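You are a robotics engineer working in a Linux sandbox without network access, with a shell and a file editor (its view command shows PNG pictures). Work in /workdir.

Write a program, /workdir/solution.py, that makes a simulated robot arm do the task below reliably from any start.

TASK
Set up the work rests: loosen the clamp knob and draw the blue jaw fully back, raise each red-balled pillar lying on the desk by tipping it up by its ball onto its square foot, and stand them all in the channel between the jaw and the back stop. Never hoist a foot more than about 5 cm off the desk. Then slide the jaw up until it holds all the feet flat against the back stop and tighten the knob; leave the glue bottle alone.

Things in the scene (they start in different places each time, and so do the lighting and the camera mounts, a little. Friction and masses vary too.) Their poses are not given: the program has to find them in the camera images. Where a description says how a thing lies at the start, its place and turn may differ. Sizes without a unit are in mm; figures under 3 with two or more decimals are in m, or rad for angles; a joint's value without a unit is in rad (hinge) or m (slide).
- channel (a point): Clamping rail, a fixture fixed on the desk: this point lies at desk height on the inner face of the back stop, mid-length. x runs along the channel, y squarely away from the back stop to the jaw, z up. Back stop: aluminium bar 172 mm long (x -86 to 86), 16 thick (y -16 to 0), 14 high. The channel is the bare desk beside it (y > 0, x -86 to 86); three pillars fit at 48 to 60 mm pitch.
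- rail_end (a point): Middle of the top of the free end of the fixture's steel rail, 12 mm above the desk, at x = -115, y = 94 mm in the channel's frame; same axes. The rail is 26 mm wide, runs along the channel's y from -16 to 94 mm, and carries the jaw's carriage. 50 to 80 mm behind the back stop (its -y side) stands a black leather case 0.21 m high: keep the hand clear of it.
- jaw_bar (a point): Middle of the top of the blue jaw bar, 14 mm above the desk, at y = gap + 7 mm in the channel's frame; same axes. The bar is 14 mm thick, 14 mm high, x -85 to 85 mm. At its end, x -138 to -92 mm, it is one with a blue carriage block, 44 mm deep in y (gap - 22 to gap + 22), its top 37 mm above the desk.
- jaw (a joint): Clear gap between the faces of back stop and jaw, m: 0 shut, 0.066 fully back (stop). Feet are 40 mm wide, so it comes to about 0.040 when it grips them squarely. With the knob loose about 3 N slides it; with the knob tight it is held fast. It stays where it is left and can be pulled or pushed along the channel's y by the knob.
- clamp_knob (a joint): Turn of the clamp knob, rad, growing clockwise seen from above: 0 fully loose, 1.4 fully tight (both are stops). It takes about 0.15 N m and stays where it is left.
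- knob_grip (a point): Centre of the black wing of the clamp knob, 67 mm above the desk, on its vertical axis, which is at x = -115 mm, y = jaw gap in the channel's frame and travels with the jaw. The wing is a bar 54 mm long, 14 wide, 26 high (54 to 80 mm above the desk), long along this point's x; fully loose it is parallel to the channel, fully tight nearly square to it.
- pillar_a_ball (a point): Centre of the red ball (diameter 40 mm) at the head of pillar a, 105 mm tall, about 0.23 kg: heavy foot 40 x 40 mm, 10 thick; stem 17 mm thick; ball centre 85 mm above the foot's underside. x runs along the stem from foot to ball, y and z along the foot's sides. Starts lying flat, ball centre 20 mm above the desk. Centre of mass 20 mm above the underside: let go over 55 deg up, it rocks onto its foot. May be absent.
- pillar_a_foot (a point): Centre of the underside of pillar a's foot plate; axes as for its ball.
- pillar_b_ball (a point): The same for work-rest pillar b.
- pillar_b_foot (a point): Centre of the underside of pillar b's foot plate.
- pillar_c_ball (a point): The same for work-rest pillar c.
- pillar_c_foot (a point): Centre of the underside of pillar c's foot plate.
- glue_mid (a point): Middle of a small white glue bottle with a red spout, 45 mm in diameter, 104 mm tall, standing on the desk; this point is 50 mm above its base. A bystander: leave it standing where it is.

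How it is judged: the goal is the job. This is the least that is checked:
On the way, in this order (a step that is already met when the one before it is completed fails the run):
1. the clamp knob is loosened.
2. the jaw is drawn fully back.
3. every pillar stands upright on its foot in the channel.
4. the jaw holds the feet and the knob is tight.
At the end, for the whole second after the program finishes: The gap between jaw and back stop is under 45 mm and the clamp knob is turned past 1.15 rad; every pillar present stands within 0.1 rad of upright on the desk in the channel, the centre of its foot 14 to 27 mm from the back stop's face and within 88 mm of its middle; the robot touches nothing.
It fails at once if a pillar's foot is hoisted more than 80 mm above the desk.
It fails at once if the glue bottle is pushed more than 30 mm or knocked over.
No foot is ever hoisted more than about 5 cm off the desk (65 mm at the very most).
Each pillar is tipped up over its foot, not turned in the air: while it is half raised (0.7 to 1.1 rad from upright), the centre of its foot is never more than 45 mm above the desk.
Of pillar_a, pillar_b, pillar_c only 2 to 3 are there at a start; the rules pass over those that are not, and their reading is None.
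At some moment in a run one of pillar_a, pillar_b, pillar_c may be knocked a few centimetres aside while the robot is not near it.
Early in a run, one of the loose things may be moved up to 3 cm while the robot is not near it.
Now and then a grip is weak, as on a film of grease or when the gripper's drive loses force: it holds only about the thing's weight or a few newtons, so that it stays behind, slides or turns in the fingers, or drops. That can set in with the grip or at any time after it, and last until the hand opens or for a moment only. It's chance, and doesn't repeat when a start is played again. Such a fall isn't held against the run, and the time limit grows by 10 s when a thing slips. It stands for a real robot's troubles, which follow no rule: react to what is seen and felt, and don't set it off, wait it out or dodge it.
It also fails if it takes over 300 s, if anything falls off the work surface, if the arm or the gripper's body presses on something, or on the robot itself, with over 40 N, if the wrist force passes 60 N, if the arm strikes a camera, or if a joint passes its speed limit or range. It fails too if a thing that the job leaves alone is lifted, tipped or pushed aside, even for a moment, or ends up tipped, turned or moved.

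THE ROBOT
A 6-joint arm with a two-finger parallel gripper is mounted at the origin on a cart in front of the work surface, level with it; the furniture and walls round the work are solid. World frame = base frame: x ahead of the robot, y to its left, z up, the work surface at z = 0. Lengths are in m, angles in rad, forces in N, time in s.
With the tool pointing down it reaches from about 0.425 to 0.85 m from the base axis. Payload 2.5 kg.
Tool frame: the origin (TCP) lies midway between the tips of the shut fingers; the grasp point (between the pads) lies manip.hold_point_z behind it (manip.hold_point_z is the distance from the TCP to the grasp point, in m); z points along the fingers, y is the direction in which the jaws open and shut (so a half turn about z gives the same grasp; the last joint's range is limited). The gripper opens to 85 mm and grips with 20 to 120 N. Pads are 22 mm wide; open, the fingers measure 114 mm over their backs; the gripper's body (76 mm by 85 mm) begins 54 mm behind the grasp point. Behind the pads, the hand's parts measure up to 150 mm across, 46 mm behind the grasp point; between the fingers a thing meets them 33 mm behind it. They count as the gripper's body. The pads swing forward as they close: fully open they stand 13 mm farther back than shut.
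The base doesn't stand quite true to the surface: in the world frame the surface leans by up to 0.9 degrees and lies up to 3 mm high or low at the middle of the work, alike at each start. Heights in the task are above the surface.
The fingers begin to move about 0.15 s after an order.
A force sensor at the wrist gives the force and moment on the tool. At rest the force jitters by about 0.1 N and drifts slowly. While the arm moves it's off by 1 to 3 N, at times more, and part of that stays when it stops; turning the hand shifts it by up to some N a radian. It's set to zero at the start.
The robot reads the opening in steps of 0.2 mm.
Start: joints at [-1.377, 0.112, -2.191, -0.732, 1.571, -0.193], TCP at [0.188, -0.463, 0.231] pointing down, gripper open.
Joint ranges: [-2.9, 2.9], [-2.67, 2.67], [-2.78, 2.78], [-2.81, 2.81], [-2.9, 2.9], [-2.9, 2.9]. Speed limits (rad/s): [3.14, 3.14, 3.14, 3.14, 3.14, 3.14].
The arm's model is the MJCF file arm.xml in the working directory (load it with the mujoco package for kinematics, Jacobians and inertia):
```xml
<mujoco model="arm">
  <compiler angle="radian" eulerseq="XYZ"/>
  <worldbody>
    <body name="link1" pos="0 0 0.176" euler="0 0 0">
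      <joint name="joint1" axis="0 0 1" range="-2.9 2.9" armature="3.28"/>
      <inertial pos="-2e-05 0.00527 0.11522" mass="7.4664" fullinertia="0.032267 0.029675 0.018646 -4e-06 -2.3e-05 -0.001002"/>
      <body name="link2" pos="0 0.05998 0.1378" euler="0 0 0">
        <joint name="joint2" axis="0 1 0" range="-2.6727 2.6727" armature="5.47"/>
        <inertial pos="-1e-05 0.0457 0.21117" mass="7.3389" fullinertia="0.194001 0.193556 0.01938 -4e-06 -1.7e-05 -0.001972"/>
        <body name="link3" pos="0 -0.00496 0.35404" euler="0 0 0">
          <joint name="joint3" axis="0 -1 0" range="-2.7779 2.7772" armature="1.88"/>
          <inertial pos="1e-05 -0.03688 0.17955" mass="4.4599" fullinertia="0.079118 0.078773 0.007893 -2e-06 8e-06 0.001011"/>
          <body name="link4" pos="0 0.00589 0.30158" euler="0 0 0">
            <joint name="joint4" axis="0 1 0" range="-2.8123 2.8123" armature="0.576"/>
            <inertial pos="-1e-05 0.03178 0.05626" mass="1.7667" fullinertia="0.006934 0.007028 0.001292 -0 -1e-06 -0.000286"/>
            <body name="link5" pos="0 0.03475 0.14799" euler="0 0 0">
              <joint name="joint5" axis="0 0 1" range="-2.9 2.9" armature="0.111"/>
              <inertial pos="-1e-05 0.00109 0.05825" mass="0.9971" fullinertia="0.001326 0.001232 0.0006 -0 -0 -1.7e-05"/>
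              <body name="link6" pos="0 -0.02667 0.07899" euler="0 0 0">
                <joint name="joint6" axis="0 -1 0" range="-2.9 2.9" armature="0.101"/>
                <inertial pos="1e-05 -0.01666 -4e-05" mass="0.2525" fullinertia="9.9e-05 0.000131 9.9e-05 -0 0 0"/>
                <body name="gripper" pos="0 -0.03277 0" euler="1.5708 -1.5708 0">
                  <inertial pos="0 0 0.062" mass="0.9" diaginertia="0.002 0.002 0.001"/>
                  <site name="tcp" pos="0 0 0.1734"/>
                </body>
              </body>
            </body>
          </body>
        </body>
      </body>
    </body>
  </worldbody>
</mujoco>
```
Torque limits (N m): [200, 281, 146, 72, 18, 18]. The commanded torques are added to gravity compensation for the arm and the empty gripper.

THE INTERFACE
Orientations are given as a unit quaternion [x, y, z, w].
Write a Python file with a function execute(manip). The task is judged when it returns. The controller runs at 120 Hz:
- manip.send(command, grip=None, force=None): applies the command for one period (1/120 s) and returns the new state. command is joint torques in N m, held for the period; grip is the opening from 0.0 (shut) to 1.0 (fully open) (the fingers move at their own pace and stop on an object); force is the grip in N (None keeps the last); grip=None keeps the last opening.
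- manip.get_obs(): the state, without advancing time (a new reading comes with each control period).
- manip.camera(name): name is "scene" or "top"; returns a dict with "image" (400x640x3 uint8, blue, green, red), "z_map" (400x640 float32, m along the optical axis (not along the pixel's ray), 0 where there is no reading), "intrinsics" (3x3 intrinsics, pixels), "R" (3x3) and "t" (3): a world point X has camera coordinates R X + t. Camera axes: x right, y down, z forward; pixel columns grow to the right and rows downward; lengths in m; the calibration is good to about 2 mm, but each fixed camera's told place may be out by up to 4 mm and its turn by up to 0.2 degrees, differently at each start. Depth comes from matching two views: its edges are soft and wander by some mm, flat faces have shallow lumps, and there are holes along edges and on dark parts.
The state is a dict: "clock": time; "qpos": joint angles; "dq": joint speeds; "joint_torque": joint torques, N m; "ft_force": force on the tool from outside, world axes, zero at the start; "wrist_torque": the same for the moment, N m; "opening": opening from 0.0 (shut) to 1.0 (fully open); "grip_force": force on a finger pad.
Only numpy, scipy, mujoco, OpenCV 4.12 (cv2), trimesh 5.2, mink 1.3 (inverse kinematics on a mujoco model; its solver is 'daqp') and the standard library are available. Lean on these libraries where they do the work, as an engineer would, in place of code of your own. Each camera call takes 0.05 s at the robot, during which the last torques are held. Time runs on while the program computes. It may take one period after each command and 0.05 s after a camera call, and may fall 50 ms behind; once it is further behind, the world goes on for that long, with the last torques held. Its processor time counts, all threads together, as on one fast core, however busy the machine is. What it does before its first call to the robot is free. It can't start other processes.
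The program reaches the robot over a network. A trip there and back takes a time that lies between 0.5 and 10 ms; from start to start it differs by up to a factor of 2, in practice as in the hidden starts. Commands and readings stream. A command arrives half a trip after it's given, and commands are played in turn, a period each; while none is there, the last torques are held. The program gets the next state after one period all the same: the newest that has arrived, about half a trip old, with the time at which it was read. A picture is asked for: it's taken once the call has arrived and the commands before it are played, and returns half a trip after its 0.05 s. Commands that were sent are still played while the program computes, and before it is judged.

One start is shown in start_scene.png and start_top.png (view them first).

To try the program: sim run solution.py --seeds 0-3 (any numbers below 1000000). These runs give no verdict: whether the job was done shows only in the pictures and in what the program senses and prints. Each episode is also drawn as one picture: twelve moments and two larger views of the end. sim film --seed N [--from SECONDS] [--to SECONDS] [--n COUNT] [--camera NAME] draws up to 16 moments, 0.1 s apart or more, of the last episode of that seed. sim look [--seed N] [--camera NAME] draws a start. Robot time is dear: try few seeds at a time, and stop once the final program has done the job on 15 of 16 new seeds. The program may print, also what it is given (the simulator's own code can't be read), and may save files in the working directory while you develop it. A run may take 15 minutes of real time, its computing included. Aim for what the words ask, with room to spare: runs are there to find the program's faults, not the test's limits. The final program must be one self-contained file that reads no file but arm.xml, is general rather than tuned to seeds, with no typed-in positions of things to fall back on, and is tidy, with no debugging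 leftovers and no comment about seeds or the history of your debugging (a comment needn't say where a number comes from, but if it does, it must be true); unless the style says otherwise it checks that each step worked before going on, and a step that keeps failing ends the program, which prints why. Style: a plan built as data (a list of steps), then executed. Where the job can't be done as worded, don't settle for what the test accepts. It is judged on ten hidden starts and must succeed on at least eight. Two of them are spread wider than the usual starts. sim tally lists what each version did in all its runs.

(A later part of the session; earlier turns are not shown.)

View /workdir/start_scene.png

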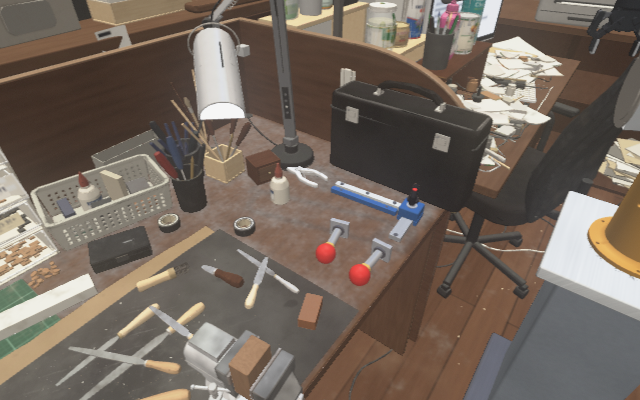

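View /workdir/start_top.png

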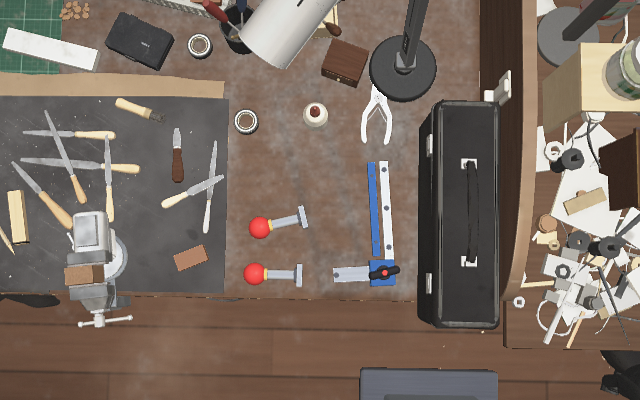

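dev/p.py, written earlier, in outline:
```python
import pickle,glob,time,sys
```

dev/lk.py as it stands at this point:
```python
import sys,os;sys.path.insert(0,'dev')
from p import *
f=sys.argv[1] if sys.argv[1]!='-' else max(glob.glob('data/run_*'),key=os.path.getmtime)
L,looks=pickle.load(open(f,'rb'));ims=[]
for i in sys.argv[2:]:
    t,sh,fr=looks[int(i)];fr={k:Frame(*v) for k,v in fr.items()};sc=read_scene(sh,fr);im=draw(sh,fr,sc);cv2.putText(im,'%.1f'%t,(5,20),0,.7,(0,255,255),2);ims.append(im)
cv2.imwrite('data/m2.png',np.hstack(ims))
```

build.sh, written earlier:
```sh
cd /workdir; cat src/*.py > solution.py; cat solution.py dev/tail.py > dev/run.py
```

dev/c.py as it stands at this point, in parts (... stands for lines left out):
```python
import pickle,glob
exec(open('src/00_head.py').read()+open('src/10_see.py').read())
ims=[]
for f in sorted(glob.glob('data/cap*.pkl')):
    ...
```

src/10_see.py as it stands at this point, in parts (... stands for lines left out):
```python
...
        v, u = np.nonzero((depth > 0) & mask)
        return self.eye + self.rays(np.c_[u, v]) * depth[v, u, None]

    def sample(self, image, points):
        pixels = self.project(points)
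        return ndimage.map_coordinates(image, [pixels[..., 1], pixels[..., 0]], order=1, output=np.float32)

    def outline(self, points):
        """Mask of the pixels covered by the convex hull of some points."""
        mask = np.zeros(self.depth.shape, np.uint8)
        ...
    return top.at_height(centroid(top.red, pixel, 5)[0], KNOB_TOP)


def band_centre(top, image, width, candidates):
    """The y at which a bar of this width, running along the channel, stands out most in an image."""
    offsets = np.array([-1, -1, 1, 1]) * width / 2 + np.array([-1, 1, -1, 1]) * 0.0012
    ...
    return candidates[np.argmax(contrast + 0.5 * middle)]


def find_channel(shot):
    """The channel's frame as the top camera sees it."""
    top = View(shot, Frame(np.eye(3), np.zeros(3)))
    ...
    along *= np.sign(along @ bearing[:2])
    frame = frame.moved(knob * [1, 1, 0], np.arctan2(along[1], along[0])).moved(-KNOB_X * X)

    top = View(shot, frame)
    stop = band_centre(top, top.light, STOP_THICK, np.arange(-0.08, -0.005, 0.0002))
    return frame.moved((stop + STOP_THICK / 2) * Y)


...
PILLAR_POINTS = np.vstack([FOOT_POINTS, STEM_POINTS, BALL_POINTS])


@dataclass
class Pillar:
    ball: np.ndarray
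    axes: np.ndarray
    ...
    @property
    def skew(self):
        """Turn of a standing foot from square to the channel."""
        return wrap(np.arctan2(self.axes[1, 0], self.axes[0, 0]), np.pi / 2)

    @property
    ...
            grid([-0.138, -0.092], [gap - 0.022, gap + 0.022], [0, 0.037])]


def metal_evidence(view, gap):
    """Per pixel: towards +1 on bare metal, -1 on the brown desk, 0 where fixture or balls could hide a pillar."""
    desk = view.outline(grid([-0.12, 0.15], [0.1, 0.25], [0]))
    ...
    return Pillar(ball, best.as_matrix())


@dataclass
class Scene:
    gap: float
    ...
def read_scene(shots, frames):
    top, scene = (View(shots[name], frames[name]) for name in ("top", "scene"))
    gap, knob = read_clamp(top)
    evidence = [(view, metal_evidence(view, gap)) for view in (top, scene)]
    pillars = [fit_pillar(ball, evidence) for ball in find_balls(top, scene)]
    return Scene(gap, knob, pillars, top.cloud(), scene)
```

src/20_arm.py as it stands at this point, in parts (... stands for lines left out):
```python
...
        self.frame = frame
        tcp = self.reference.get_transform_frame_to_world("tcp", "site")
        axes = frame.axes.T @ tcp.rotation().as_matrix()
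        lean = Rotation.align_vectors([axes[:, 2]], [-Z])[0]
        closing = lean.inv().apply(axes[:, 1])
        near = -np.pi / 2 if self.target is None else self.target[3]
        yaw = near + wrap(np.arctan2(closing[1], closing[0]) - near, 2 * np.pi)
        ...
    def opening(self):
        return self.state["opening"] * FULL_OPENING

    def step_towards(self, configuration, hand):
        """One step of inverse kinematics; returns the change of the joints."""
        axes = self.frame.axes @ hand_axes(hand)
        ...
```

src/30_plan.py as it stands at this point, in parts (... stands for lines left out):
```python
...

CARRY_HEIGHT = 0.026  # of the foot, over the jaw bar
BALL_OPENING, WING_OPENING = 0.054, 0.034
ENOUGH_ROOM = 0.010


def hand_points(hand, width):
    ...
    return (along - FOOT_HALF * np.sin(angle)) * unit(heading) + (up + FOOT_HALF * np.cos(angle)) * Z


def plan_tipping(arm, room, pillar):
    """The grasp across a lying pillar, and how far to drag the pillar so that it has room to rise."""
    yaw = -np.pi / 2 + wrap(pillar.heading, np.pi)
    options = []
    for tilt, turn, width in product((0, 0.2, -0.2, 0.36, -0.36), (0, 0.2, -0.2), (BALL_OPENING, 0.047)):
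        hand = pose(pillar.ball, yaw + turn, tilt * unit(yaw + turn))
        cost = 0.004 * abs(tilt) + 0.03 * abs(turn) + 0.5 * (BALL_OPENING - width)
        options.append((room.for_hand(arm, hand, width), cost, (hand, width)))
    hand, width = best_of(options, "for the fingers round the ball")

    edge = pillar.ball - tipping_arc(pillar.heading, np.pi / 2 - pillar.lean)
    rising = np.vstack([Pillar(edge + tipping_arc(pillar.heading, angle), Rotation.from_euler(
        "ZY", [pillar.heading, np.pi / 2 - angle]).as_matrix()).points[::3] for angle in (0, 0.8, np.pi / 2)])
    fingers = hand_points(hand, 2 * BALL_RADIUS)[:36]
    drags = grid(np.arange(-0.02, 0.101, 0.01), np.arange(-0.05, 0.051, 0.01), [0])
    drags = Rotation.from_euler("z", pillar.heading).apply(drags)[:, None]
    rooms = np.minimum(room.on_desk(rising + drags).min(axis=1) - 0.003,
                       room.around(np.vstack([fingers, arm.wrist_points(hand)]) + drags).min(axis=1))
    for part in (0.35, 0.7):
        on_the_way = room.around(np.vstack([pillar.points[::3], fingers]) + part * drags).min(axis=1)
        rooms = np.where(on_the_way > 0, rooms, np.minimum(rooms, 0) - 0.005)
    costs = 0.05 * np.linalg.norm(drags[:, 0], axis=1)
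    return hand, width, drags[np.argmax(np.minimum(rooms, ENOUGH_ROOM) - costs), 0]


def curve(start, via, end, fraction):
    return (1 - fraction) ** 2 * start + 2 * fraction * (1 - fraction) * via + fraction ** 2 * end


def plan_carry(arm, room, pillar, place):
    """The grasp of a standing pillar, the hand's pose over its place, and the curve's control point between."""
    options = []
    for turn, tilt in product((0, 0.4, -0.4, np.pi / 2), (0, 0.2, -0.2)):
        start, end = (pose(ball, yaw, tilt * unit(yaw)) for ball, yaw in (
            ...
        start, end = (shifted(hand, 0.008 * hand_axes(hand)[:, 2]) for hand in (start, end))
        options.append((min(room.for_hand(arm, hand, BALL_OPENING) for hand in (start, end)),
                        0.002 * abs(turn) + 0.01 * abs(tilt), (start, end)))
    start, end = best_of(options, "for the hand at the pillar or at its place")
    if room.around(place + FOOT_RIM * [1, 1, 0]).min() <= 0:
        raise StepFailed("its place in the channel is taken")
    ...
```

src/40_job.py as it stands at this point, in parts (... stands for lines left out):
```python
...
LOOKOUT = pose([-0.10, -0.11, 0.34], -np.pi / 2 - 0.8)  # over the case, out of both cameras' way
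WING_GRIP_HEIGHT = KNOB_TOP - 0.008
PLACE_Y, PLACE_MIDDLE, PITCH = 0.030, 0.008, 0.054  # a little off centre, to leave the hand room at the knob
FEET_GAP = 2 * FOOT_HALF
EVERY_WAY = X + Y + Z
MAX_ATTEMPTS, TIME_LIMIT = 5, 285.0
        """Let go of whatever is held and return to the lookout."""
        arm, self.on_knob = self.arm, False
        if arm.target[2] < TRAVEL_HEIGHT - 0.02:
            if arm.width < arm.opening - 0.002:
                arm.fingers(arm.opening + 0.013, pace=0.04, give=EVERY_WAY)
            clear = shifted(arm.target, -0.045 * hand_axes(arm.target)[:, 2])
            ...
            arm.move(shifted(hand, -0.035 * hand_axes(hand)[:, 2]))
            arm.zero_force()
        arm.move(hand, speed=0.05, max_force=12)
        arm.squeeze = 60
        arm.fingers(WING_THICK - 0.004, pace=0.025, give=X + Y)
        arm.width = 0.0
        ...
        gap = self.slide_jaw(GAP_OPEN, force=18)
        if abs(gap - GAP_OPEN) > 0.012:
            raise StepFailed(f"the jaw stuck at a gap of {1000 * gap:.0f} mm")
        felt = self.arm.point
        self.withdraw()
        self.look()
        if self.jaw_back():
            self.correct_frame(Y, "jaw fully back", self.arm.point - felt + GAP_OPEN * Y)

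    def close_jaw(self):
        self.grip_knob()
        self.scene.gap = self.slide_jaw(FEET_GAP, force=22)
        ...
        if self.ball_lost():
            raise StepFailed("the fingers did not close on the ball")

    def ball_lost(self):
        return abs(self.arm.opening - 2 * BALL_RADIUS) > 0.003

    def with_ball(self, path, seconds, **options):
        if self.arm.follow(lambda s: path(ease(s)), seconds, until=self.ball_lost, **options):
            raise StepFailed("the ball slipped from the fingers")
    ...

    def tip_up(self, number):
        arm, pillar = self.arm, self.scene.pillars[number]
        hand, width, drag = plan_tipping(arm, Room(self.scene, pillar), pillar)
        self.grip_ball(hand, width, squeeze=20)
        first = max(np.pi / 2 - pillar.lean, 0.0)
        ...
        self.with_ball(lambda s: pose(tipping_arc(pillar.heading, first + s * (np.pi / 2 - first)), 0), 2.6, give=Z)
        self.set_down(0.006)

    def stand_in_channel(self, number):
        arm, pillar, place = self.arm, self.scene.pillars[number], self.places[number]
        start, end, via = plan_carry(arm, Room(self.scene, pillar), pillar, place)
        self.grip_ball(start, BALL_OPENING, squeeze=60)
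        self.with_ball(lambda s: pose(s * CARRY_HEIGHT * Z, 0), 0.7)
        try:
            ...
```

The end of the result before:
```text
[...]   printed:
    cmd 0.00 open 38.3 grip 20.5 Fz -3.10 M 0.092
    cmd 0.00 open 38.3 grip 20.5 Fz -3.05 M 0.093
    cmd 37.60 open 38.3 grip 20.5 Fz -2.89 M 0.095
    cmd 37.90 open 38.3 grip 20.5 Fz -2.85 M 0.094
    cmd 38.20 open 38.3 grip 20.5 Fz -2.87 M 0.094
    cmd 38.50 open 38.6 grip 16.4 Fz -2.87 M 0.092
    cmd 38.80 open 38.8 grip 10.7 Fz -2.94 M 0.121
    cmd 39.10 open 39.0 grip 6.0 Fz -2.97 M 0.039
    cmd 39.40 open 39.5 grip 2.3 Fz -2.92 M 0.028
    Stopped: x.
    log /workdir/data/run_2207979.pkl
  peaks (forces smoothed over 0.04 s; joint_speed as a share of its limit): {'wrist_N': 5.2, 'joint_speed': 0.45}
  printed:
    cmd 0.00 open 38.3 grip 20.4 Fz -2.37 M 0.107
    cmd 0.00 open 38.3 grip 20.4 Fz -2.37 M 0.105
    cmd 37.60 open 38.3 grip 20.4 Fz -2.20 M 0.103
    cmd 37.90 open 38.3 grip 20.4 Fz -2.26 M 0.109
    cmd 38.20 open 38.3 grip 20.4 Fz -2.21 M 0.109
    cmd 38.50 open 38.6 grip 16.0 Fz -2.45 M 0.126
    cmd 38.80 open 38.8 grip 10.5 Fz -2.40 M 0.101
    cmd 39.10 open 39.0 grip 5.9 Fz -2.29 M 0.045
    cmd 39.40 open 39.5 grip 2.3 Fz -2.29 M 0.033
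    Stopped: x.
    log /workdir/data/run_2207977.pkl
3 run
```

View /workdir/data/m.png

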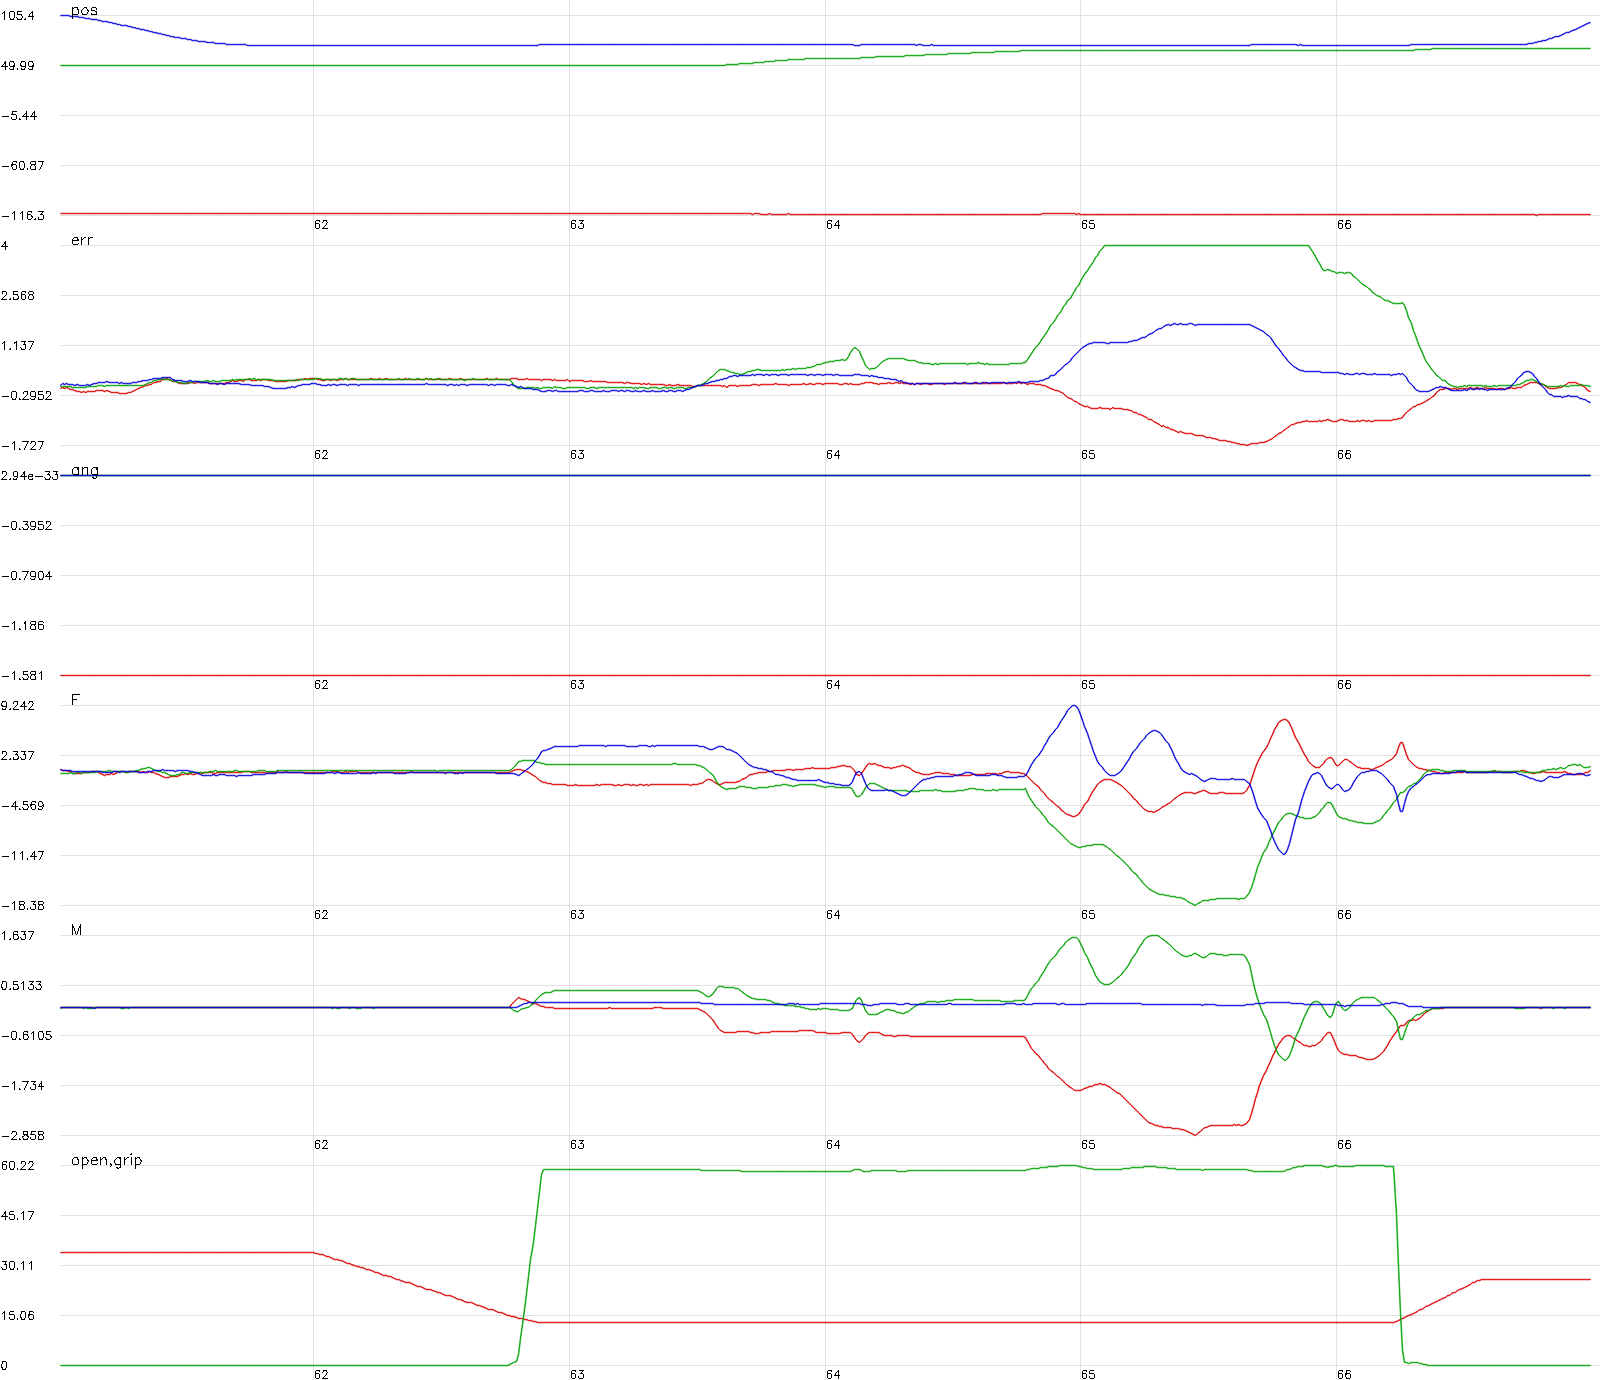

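```bash
cd /workdir; cat > dev/ed.py <<'E'
def sub(fn,a,b,end=None):
    s=open(fn).read()
    assert s.count(a)==1,(fn,a,s.count(a))
    if end is None:s=s.replace(a,b)
    else:
        i=s.index(a);j=s.index(end,i);s=s[:i]+b+s[j:]
    open(fn,'w').write(s)
SEE,ARM,PLAN,JOB='src/10_see.py','src/20_arm.py','src/30_plan.py','src/40_job.py'
E
cat > dev/e1.py <<'E'
from ed import *
sub(SEE,"    def sample(self",'''    def sample(self, image, points):
        """An image's values at a two-dimensional array of points."""
        return cv2.remap(image, self.project(points).astype(np.float32), None, cv2.INTER_LINEAR)

''',"    def outline")
sub(SEE,"def band_centre",'''def find_stop(top, candidates):
    """Of some values of y, the one at which a bright bar as wide as the back stop stands out most."""
    points = grid(np.arange(-0.06, 0.08, 0.002), candidates, [BAR_HEIGHT]).reshape(-1, len(candidates), 3)
    inner, outer = STOP_THICK / 2 - 0.0012, STOP_THICK / 2 + 0.0012
    contrast = sum(weight * top.sample(top.light, points + offset * Y).mean(axis=0)
                   for offset, weight in ((-outer, -1), (-inner, 1), (0, 0.5), (inner, 1), (outer, -1)))
    return candidates[np.argmax(contrast)]


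''',"def find_channel")
sub(SEE,"""    top = View(shot, frame)
    stop = band_centre(top, top.light, STOP_THICK, np.arange(-0.08, -0.005, 0.0002))
""","""    stop = find_stop(View(shot, frame), np.arange(-0.08, -0.005, 0.0002))
""")
sub(SEE,"def metal_evidence",'''class Metal:
    """What one view says about where the pillars' bare metal is."""
    FACE_EDGE = np.array([np.roll([side, along], roll) for side, along, roll in product(
        (-1, 1), np.linspace(-0.85, 0.85, 7), (0, 1))])

    def __init__(self, view, gap):
        desk = view.outline(grid([-0.12, 0.15], [0.1, 0.25], [0]))
        light = view.light / np.median(view.light[desk])
        metal = np.maximum((view.tint - np.median(view.tint[desk]) - 0.105) / 0.05, (light - 1.45) / 0.2)
        unknown = np.any([view.outline(box) for box in fixture_boxes(gap)] + [view.red > 0.3], axis=0)
        self.view = view
        self.metal = cv2.GaussianBlur(np.clip(metal, -1, 1) * ~unknown, (0, 0), 0.7)
        self.light = np.where(cv2.dilate(view.red, None) > 0.3, np.float32(np.nan), light)

    def covered(self, ball, turns):
        """From -1 to 1: how far stem and foot lie on metal and not on the brown desk."""
        return self.view.sample(self.metal, ball + np.vstack([FOOT_RIM[::2], STEM_POINTS]) @ turns.mT).mean(axis=1)

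    def edged(self, ball, turns):
        """How well the foot's upper face, which is bright when it looks up, stands out at its edges."""
        inner, outer = (self.view.sample(self.light, ball + np.insert(
            half * self.FACE_EDGE, 2, FOOT_THICK - BALL_HEIGHT, axis=1) @ turns.mT)
            for half in (FOOT_HALF - 0.0015, FOOT_HALF + 0.0015))
        return np.nan_to_num(np.clip(inner - outer, -0.3, 0.6)).mean(axis=1)


def fit_pillar(ball, evidence):
    """Turn a pillar about its ball until its stem and foot agree with both cameras."""
    standing = ball[2] > 0.070

    def best_turn(turns):
        lowest = (ball + FOOT_RIM @ turns.mT)[..., 2].min(axis=1)
        score = -40 * np.maximum(-0.002 - lowest, 0) - 3 * np.maximum(lowest, 0)
        for metal in evidence:
            score += metal.covered(ball, turns) + (5 * metal.edged(ball, turns) if standing else 0)
        return turns[np.argmax(score)]

    if standing:
        leans = grid(*[np.linspace(-0.6, 0.6, 25)] * 2, [0])
        leans = Rotation.from_rotvec(leans[np.linalg.norm(leans, axis=1) < 0.61]).as_matrix()
        yaws = Rotation.from_euler("z", np.arange(10)[:, None] * np.pi / 20).as_matrix()
        best = best_turn((leans[:, None] @ yaws).reshape(-1, 3, 3))
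        nudges = grid(*[[0, -1, 1]] * 2, [0, -2, 2])
    else:
        lean = np.arccos(np.clip((ball[2] - FOOT_HALF) / BALL_HEIGHT, -1, 1))
        best = best_turn(Rotation.from_euler("ZY", grid(np.arange(0, 2 * np.pi, 0.05), [lean, lean + 0.16])).as_matrix())
        nudges = grid(*[[0, -1, 1]] * 2, [0])
    for step in (0.025, 0.02, 0.012, 0.008, 0.005):
        best = best_turn(best @ Rotation.from_rotvec(step * nudges).as_matrix())
    return Pillar(ball, best)


''',"@dataclass\nclass Scene")
sub(SEE,"[(view, metal_evidence(view, gap)) for view in (top, scene)]","[Metal(view, gap) for view in (top, scene)]")
sub(SEE,'''        return wrap(np.arctan2(self.axes[1, 0], self.axes[0, 0]), np.pi / 2)''','''        return wrap(np.arctan2(self.axes[1, 0] - self.axes[0, 1], self.axes[0, 0] + self.axes[1, 1]), np.pi / 2)''')

sub(ARM,"def ease(",'''def pose_with_axes(point, axes, near_yaw):
    lean = Rotation.align_vectors([axes[:, 2]], [-Z])[0]
    closing = lean.inv().apply(axes[:, 1])
    return pose(point, near_yaw + wrap(np.arctan2(closing[1], closing[0]) - near_yaw, 2 * np.pi), lean.as_rotvec())


def ease(''')
sub(ARM,"        lean = Rotation.align_vectors([axes[:, 2]], [-Z])[0]\n        closing",'''        yaw = -np.pi / 2 if self.target is None else self.target[3]
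        self.target = pose_with_axes(frame.from_base(tcp.translation()) - PINCH * axes[:, 2], axes, yaw)

''',"    @property\n    def point")
sub(ARM,"    def step_towards",'''    @property
    def pinch(self):
        return self.state["grip_force"]

    def step_towards''')

sub(PLAN,"ENOUGH_ROOM = 0.010","ENOUGH_ROOM = 0.010\nHAND_ROLL = 0.3  # the hand rolls with a pillar through the last of its rise, where gravity no longer turns it")
sub(PLAN,"def plan_tipping",'''def plan_tipping(arm, room, pillar):
    """Grasp across a lying pillar, finger width, the drag that gives it room to rise, and the hand's final roll."""
    rise = tipping_arc(pillar.heading, np.pi / 2) - tipping_arc(pillar.heading, np.pi / 2 - pillar.lean)
    options = []
    for tilt, turn in product((0.36, 0.2, 0, -0.2, -0.36), (0, 0.2, -0.2)):
        across = np.cross(Z, unit(pillar.heading + turn))
        hand = pose(pillar.ball, wrap(pillar.heading, np.pi) - np.pi / 2 + turn, tilt * across)
        roll = pose(0 * Z, 0, -HAND_ROLL * across)
        at_end = room.for_hand(arm, shifted(hand + roll, rise * [0.5, 0.5, 1]), BALL_OPENING)
        for width in (BALL_OPENING, 0.047):
            cost = 0.004 * abs(tilt - HAND_ROLL) + 0.03 * abs(turn) + 0.5 * (BALL_OPENING - width)
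            options.append((min(room.for_hand(arm, hand, width), at_end), cost, (hand, width, roll)))
    hand, width, roll = best_of(options, "for the fingers round the ball")

    edge = pillar.ball - tipping_arc(pillar.heading, np.pi / 2 - pillar.lean)
    rising = np.vstack([Pillar(edge + tipping_arc(pillar.heading, angle), Rotation.from_euler(
        "ZY", [pillar.heading, np.pi / 2 - angle]).as_matrix()).points[::3] for angle in (0, 0.8, np.pi / 2)])
    robot = [np.vstack([hand_points(at, BALL_OPENING), arm.wrist_points(at)]) for at in (hand, shifted(hand + roll, rise))]
    drags = grid(np.arange(-0.02, 0.101, 0.01), np.arange(-0.05, 0.051, 0.01), [0])
    drags = Rotation.from_euler("z", pillar.heading).apply(drags)[:, None]
    rooms = np.minimum(room.on_desk(rising + drags).min(axis=1) - 0.005,
                       room.around(np.vstack(robot) + drags).min(axis=1) + 0.003)
    dragged = np.vstack([pillar.points[::3], hand_points(hand, 2 * BALL_RADIUS)])
    for part in (0.35, 0.7):
        rooms = np.where(room.around(dragged + part * drags).min(axis=1) > 0, rooms, np.minimum(rooms, 0) - 0.005)
    costs = 0.05 * np.linalg.norm(drags[:, 0], axis=1)
    return hand, width, drags[np.argmax(np.minimum(rooms, ENOUGH_ROOM) - costs), 0], roll


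''',"def curve")
sub(PLAN,"    options = []\n    for turn, tilt in product((0, 0.4",'''    askew = Rotation.from_rotvec(pillar.skew * Z)
    if pillar.lean > 0.08:
        askew = Rotation.align_vectors([pillar.axes[:, 2]], [Z])[0] * askew
    options = []
    for turn, tilt in product((0, 0.4, -0.4, np.pi / 2), (0, 0.2, -0.2)):
        for righting in {0, pillar.lean * (pillar.lean > 0.08)}:
            yaw = turn - np.pi / 2
            end = pose(place + BALL_HEIGHT * Z, yaw, tilt * unit(yaw) + righting * np.cross(unit(pillar.heading), Z))
            start = pose_with_axes(pillar.ball, askew.as_matrix() @ hand_axes(end), yaw)
            start, end = (shifted(hand, 0.008 * hand_axes(hand)[:, 2]) for hand in (start, end))
            options.append((min(room.for_hand(arm, hand, BALL_OPENING) for hand in (start, end)),
                            0.002 * abs(turn) + 0.01 * np.hypot(*end[4:]), (start, end)))
''','    start, end = best_of')

sub(JOB,"FEET_GAP = 2","PIVOT_PINCH, FIRM_PINCH = 7.0, 60.0  # N: a ball turns between the pads under the one, not under the other\nPAD_STIFFNESS = 17000.0  # N of pinch per m of opening\nFEET_GAP = 2")
sub(JOB,"arm.squeeze = 60","arm.squeeze = FIRM_PINCH")
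sub(JOB,"        felt = self.arm.point\n",'''        self.correct_frame(Y, "jaw fully back", GAP_OPEN * Y)
        self.on_knob = False

''',"    def close_jaw")
sub(JOB,"force=18","force=14");sub(JOB,"force=22","force=20")
sub(JOB,"    def ball_lost",'''    def ease_pinch(self):
        """Back the fingers off by a fraction of a millimetre, so that the ball is held but can turn."""
        arm = self.arm
        arm.width = arm.opening
        for _ in range(5):
            arm.width += (arm.pinch - PIVOT_PINCH) / PAD_STIFFNESS
            arm.wait(0.25)
            if abs(arm.pinch - PIVOT_PINCH) < 1.2:
                return
        raise StepFailed(f"the pinch on the ball stays at {arm.pinch:.1f} N")

    def ball_lost(self):
        return abs(self.arm.opening - 2 * BALL_RADIUS) > 0.005 or self.arm.pinch < 0.5

''',"    def with_ball")
sub(JOB,"        hand, width, drag = plan",'''        hand, width, drag, roll = plan_tipping(arm, Room(self.scene, pillar), pillar)
        self.grip_ball(hand, width, squeeze=20)
        self.ease_pinch()
        first = max(np.pi / 2 - pillar.lean, 0.0)
        pillar.ball = pillar.ball + drag
        if drag.any():
            self.with_ball(lambda s: pose(s * drag + tipping_arc(pillar.heading, first + 0.1 * s), 0),
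                           0.6 + np.linalg.norm(drag) / 0.06)
            first += 0.1
        self.with_ball(lambda s: pose(tipping_arc(pillar.heading, first + s * (np.pi / 2 - first)), 0)
                       + roll * ease(1.6 * s - 0.5), 2.8, give=Z)
        self.set_down(0.006)

''',"    def stand_in_channel")
sub(JOB,"squeeze=60","squeeze=FIRM_PINCH")
sub(JOB,"if arm.width < arm.opening - 0.002:","if arm.pinch > 0.5 or arm.width < arm.opening - 0.002:")
E
cd dev; cd ..; PYTHONPATH=dev python dev/e1.py; sh build.sh; python -c "import numpy;print(numpy.__version__)"; cat > dev/re.py.txt <<'E'
E
rm dev/re.py.txt; cat > dev/see.py <<'E'
import sys,os;sys.path.insert(0,'dev')
from p import *
for f in sys.argv[1:]:
  L,looks=pickle.load(open(f,'rb'))
  for i,(t,sh,fr) in enumerate(looks):
    fr={k:Frame(*v) for k,v in fr.items()};t0=time.time();sc=read_scene(sh,fr)
    print(i,'%.1f %.2fs gap %.1f knob %.2f'%(t,time.time()-t0,sc.gap*1e3,sc.knob),*['%s h%.0f l%.0f s%.1f|'%(p.ball*1e3,np.degrees(p.heading),np.degrees(p.lean),np.degrees(p.skew)) for p in sorted(sc.pillars,key=lambda p:-p.ball[0])])
E
python dev/see.py data/run_a.pkl; python dev/lk.py data/run_a.pkl 7 11 14; sed -i 's/h,w,dr=plan/h,w,dr,_=plan/' dev/off.py; python dev/off.py
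```

View /workdir/data/m2.png

```text
2.3.5
0 0.0 0.15s gap 25.2 knob 1.41 [ -3.  159.9  20.2] h104 l92 s13.8| [-100.9  213.1   19.7] h114 l89 s23.8|
1 3.8 0.08s gap 25.2 knob 1.41 [ -3.  159.9  20.2] h104 l91 s13.9| [-100.9  213.1   19.7] h114 l89 s23.8|
2 20.9 0.09s gap 65.6 knob -0.01 [  4.6 166.9  20.2] h99 l88 s8.5| [-100.9  213.1   19.7] h114 l89 s23.8|
3 21.1 0.08s gap 65.7 knob -0.01 [  4.7 166.9  20.2] h99 l88 s8.5| [-100.9  213.1   19.7] h114 l89 s23.8|
4 34.4 0.25s gap 44.6 knob 0.00 [ 42.9 117.3  77. ] h92 l38 s4.2| [-100.9  213.1   19.7] h114 l89 s23.8|
5 45.1 0.08s gap 65.7 knob -0.01 [ 42.8 166.5  20.2] h92 l88 s2.0| [-100.9  213.1   19.6] h114 l89 s23.8|
6 45.4 0.09s gap 65.7 knob -0.01 [ 42.8 166.5  20.2] h92 l88 s2.0| [-100.9  213.1   19.7] h114 l89 s23.8|
7 58.7 0.21s gap 49.4 knob 0.01 [-31.9  92.6  84.9] h-3 l1 s-3.8| [-100.9  213.1   19.7] h113 l99 s22.9|
8 69.2 0.20s gap 65.6 knob 0.00 [-32.4  99.8  84.7] h-17 l0 s3.2| [-100.9  213.1   19.6] h114 l93 s23.7|
9 69.5 0.26s gap 65.6 knob 0.00 [-32.4  99.8  84.6] h-33 l0 s1.9| [-100.9  213.    19.7] h114 l93 s23.7|
10 80.8 0.22s gap 65.6 knob 0.00 [34.9 29.2 86.1] h-51 l1 s-15.7| [-100.9  213.1   19.7] h114 l89 s23.8|
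11 92.7 0.31s gap 53.9 knob 0.00 [34.9 29.2 86.1] h-79 l1 s-12.0| [-50.1 122.8  81.3] h112 l35 s22.4|
12 103.0 0.35s gap 65.6 knob 0.00 [34.9 29.2 86.1] h-18 l0 s-17.4| [-35.2 128.4  84.4] h89 l28 s0.3|
13 103.3 0.29s gap 65.6 knob 0.00 [34.9 29.2 86.1] h-18 l0 s-17.4| [-35.2 128.4  84.5] h89 l28 s0.3|
14 114.3 0.29s gap 65.6 knob 0.00 [34.9 29.2 85.8] h-66 l1 s-15.9| [-18.8  48.5  86.2] h90 l27 s-1.1|
15 114.7 0.30s gap 65.7 knob 0.00 [34.9 29.2 85.8] h-66 l1 s-15.9| [-18.9  48.5  86.2] h90 l27 s-1.1|
16 115.1 0.25s gap 65.6 knob 0.00 [34.9 29.2 85.8] h-66 l1 s-15.9| [-18.8  48.5  86.2] h90 l27 s-1.1|
data/cap00.pkl lean 0.0 gap 0.02519999999999857 init 0.51 plan 0.14 [-0.1 -0.4 -2.2 -0.3  1.6  0.9]
   [ -3.1 168.5  20.3] [-166.2  -20.    -4.9] 0.054 [17.2 55.7  0. ] 0.37 | [ 39.1 122.2] [37.  76.1] [-90.   0.   0.] 0.28
   [-101.1  213.1   19.7] [-156.2  -18.9   -8.3] 0.054 [-4.   9.1  0. ] 0.35 | [-62.7 126.2] [-40.8  78.1] [-90.   0.   0.] 0.23
data/cap01.pkl lean 0.0 gap 0.01359999999999835 init 0.36 plan 0.11 [-0.  -0.2 -2.1 -0.4  1.6  0.7]
   [ 15.4 168.3  19.9] [-175.9  -20.6   -1.5] 0.054 [-4.3 59.8  0. ] 0.34 | [ 18.6 123.5] [26.8 76.7] [-90.   0.   0.] 0.21
   [-53.3 166.9  20.1] [-178.   -20.6   -0.7] 0.054 [-2.1 60.   0. ] 0.36 | [-51.7 121.9] [-35.4  76. ] [-90.   0.   0.] 0.23
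data/cap02.pkl lean 0.0 gap 0.007199999999998166 init 0.47 plan 0.13 [-0.  -0.2 -2.1 -0.3  1.6  0.9]
   [ 60.3 168.8  20.1] [-166.4  -20.    -4.8] 0.054 [-14.1  58.3   0. ] 0.39 | [ 70.9 125.1] [70. 80.] [-90.   0.   0.] 0.25
   [-18.4 179.2  20. ] [-158.3  -19.2   -7.6] 0.054 [-5.5 40.9  0. ] 0.40 | [ 14.9 122.5] [10. 95.] [-90.   0.   0.] 0.29
   [-136.9  191.7   20.6] [-159.9  -19.4   -7.1] 0.054 [27.2 41.9  0. ] 0.36 | [-73.5 135. ] [-50. 110.] [-90.   0.   0.] 0.25
data/cap03.pkl lean 0.0 gap 0.020999999999998575 init 0.36 plan 0.11 [-0.1 -0.3 -2.2 -0.3  1.6  0.8]
   [-32.8 223.8  19.9] [-179.8  -20.6   -0.1] 0.054 [-0. -0.  0.] 0.39 | [-32.4 118.8] [ 1.3 74.4] [-90.   0.   0.] 0.23
   [-131.6  219.8   20.1] [-150.9  -18.   -10. ] 0.054 [-0. -0.  0.] 0.35 | [-80.6 128. ] [-35.  80.] [-90.   0.   0.] 0.24
data/cap04.pkl lean 0.0 gap 0.02059999999999853 init 0.41 plan 0.13 [ 0.1 -0.3 -2.2 -0.4  1.6  1. ]
   [ 27.  171.7  19.7] [-150.4  -17.9  -10.2] 0.054 [29.9 28.4  0. ] 0.43 | [108.7 108.8] [71.8 69.4] [-90.   0.   0.] 0.25
   [-74.4 168.7  20.3] [-169.7  -20.3   -3.7] 0.054 [10.8 52.8  0. ] 0.37 | [-44.9 118.1] [-35.  80.] [-90.   0.   0.] 0.24
data/cap05.pkl lean 0.24 gap 0.008599999999998137 init 0.45 plan 0.13 [-0.1 -0.3 -2.2 -0.3  1.6  0.7]
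   [ 47.2 204.7  19.8] [-17.3 -19.7   6.2] 0.054 [ 6.  19.1  0. ] 0.36 | [ 21.8 123.6] [41.9 76.8] [-90.   0.   0.] 0.23
   [-46.7 236.8  19.9] [-168.5   -0.    -0. ] 0.054 [-0. -0.  0.] 0.36 | [-25.7 133.9] [-20.  95.] [-90.   0.   0.] 0.22
   [-115.2  232.2   20.2] [ -0.4 -20.6   0.2] 0.054 [ 0.1 10.   0. ] 0.37 | [-116.   137.2] [-50. 140.] [-90.   0.   0.] 0.23
data/cap06.pkl lean 0.0 gap 0.013399999999998302 init 0.36 plan 0.11 [-0.1 -0.3 -2.2 -0.3  1.6  0.8]
   [ 60.9 168.6  20.5] [-167.6  -20.1   -4.4] 0.054 [34.8 28.2  0. ] 0.38 | [116.8  93.8] [88.6 61.9] [-90.   -0.   11.5] 0.22
   [-26.2 181.8  20. ] [ -3.3 -20.6   1.2] 0.054 [12.9 49.3  0. ] 0.35 | [-19.4 126.3] [-20. 110.] [-90.   0.   0.] 0.21
   [-86.6 220.1  19.8] [ -1.7 -20.6   0.6] 0.054 [ 0.6 20.   0. ] 0.36 | [-89.1 135.1] [-50. 125.] [-90.   0.   0.] 0.21
data/cap07.pkl lean 0.0 gap 0.029599999999998794 init 0.45 plan 0.12 [-0.1 -0.2 -2.2 -0.3  1.6  0.8]
   [ 31.8 176.3  20.4] [-16.5 -19.8   5.9] 0.054 [14.2 47.9  0. ] 0.39 | [ 16.2 123.6] [39.1 76.8] [-90.   0.   0.] 0.27
   [-47.2 221.9  20. ] [-176.9  -20.6   -1.1] 0.054 [-0. -0.  0.] 0.40 | [-41.5 117.1] [-20.  80.] [-90.   0.   0.] 0.24
   [-117.8  239.4   19.6] [-179.9  -20.6   -0. ] 0.054 [-0. -0.  0.] 0.35 | [-117.6  134.4] [-50. 140.] [-90.   0.   0.] 0.20
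data/cap08.pkl lean 0.0 gap 0.02699999999999876 init 0.42 plan 0.12 [-0.1 -0.3 -2.2 -0.3  1.6  0.7]
   [111.7 153.8  20.4] [ -2.4 -20.6   0.9] 0.054 [20.8 19.1  0. ] 0.36 | [126.6  68.1] [93.5 49.1] [-90.   -0.   11.5] 0.22
   [ 49.2 208.8  19.8] [-11.8 -20.2   4.2] 0.054 [ 4.1 19.6  0. ] 0.38 | [ 31.8 125.6] [10. 80.] [-90.   0.   0.] 0.23
   [-31.9 212.1  20. ] [-175.5  -20.6   -1.6] 0.054 [-0.8 10.   0. ] 0.36 | [-24.4 117.4] [-50.  65.] [-90.   0.   0.] 0.22
data/cap09.pkl lean 0.0 gap 0.023599999999998622 init 0.50 plan 0.11 [-0.  -0.2 -2.2 -0.3  1.6  0.7]
   [-11.6 183.5  20.1] [-170.   -20.3   -3.6] 0.054 [-7.  39.4  0. ] 0.40 | [ -0.3 119.5] [17.4 74.8] [-90.   0.   0.] 0.24
   [-95.1 223.5  19.9] [-168.1  -20.2   -4.2] 0.054 [9.8 2.1 0. ] 0.40 | [-63.7 122.8] [-41.4  76.4] [-90.   0.   0.] 0.20
data/cap10.pkl lean 0.0 gap 0.0183999999999985 init 0.49 plan 0.12 [-0.1 -0.3 -2.2 -0.3  1.6  0.8]
   [ 28.8 233.9  20.2] [-162.6  -19.7   -6.2] 0.054 [-0. -0.  0.] 0.41 | [ 60.3 133.8] [61.1 81.9] [-90.   0.   0.] 0.21
   [-65.9 193.9  20.1] [-157.   -19.    -8.1] 0.054 [10.6 26.2  0. ] 0.41 | [-14.3 123.5] [-3.2 76.7] [-90.   0.   0.] 0.20
   [-133.1  228.    19.8] [-168.5  -20.2   -4.1] 0.054 [-2.   9.8  0. ] 0.34 | [-114.1  134.9] [-50. 140.] [-90.   0.   0.] 0.21
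data/cap11.pkl lean 0.12 gap 0.00959999999999818 init 0.36 plan 0.11 [-0.1 -0.4 -2.2 -0.3  1.6  0.9]
   [ 81.  206.8  19.6] [-163.3  -19.8   -5.9] 0.054 [9.6 2.9 0. ] 0.33 | [119.3 108.6] [89.9 69.3] [-90.   -0.   11.5] 0.21
   [-31.1 231.1  20. ] [-172.8  -20.5   -2.6] 0.054 [-0. -0.  0.] 0.32 | [-18.  126.9] [-5.  78.5] [-90.   0.   0.] 0.23
   [-126.7  196.5   20.4] [-165.7  -20.    -5.1] 0.054 [-0.2 41.2  0. ] 0.42 | [-101.  136.] [-35. 110.] [-90.   0.   0.] 0.26
```

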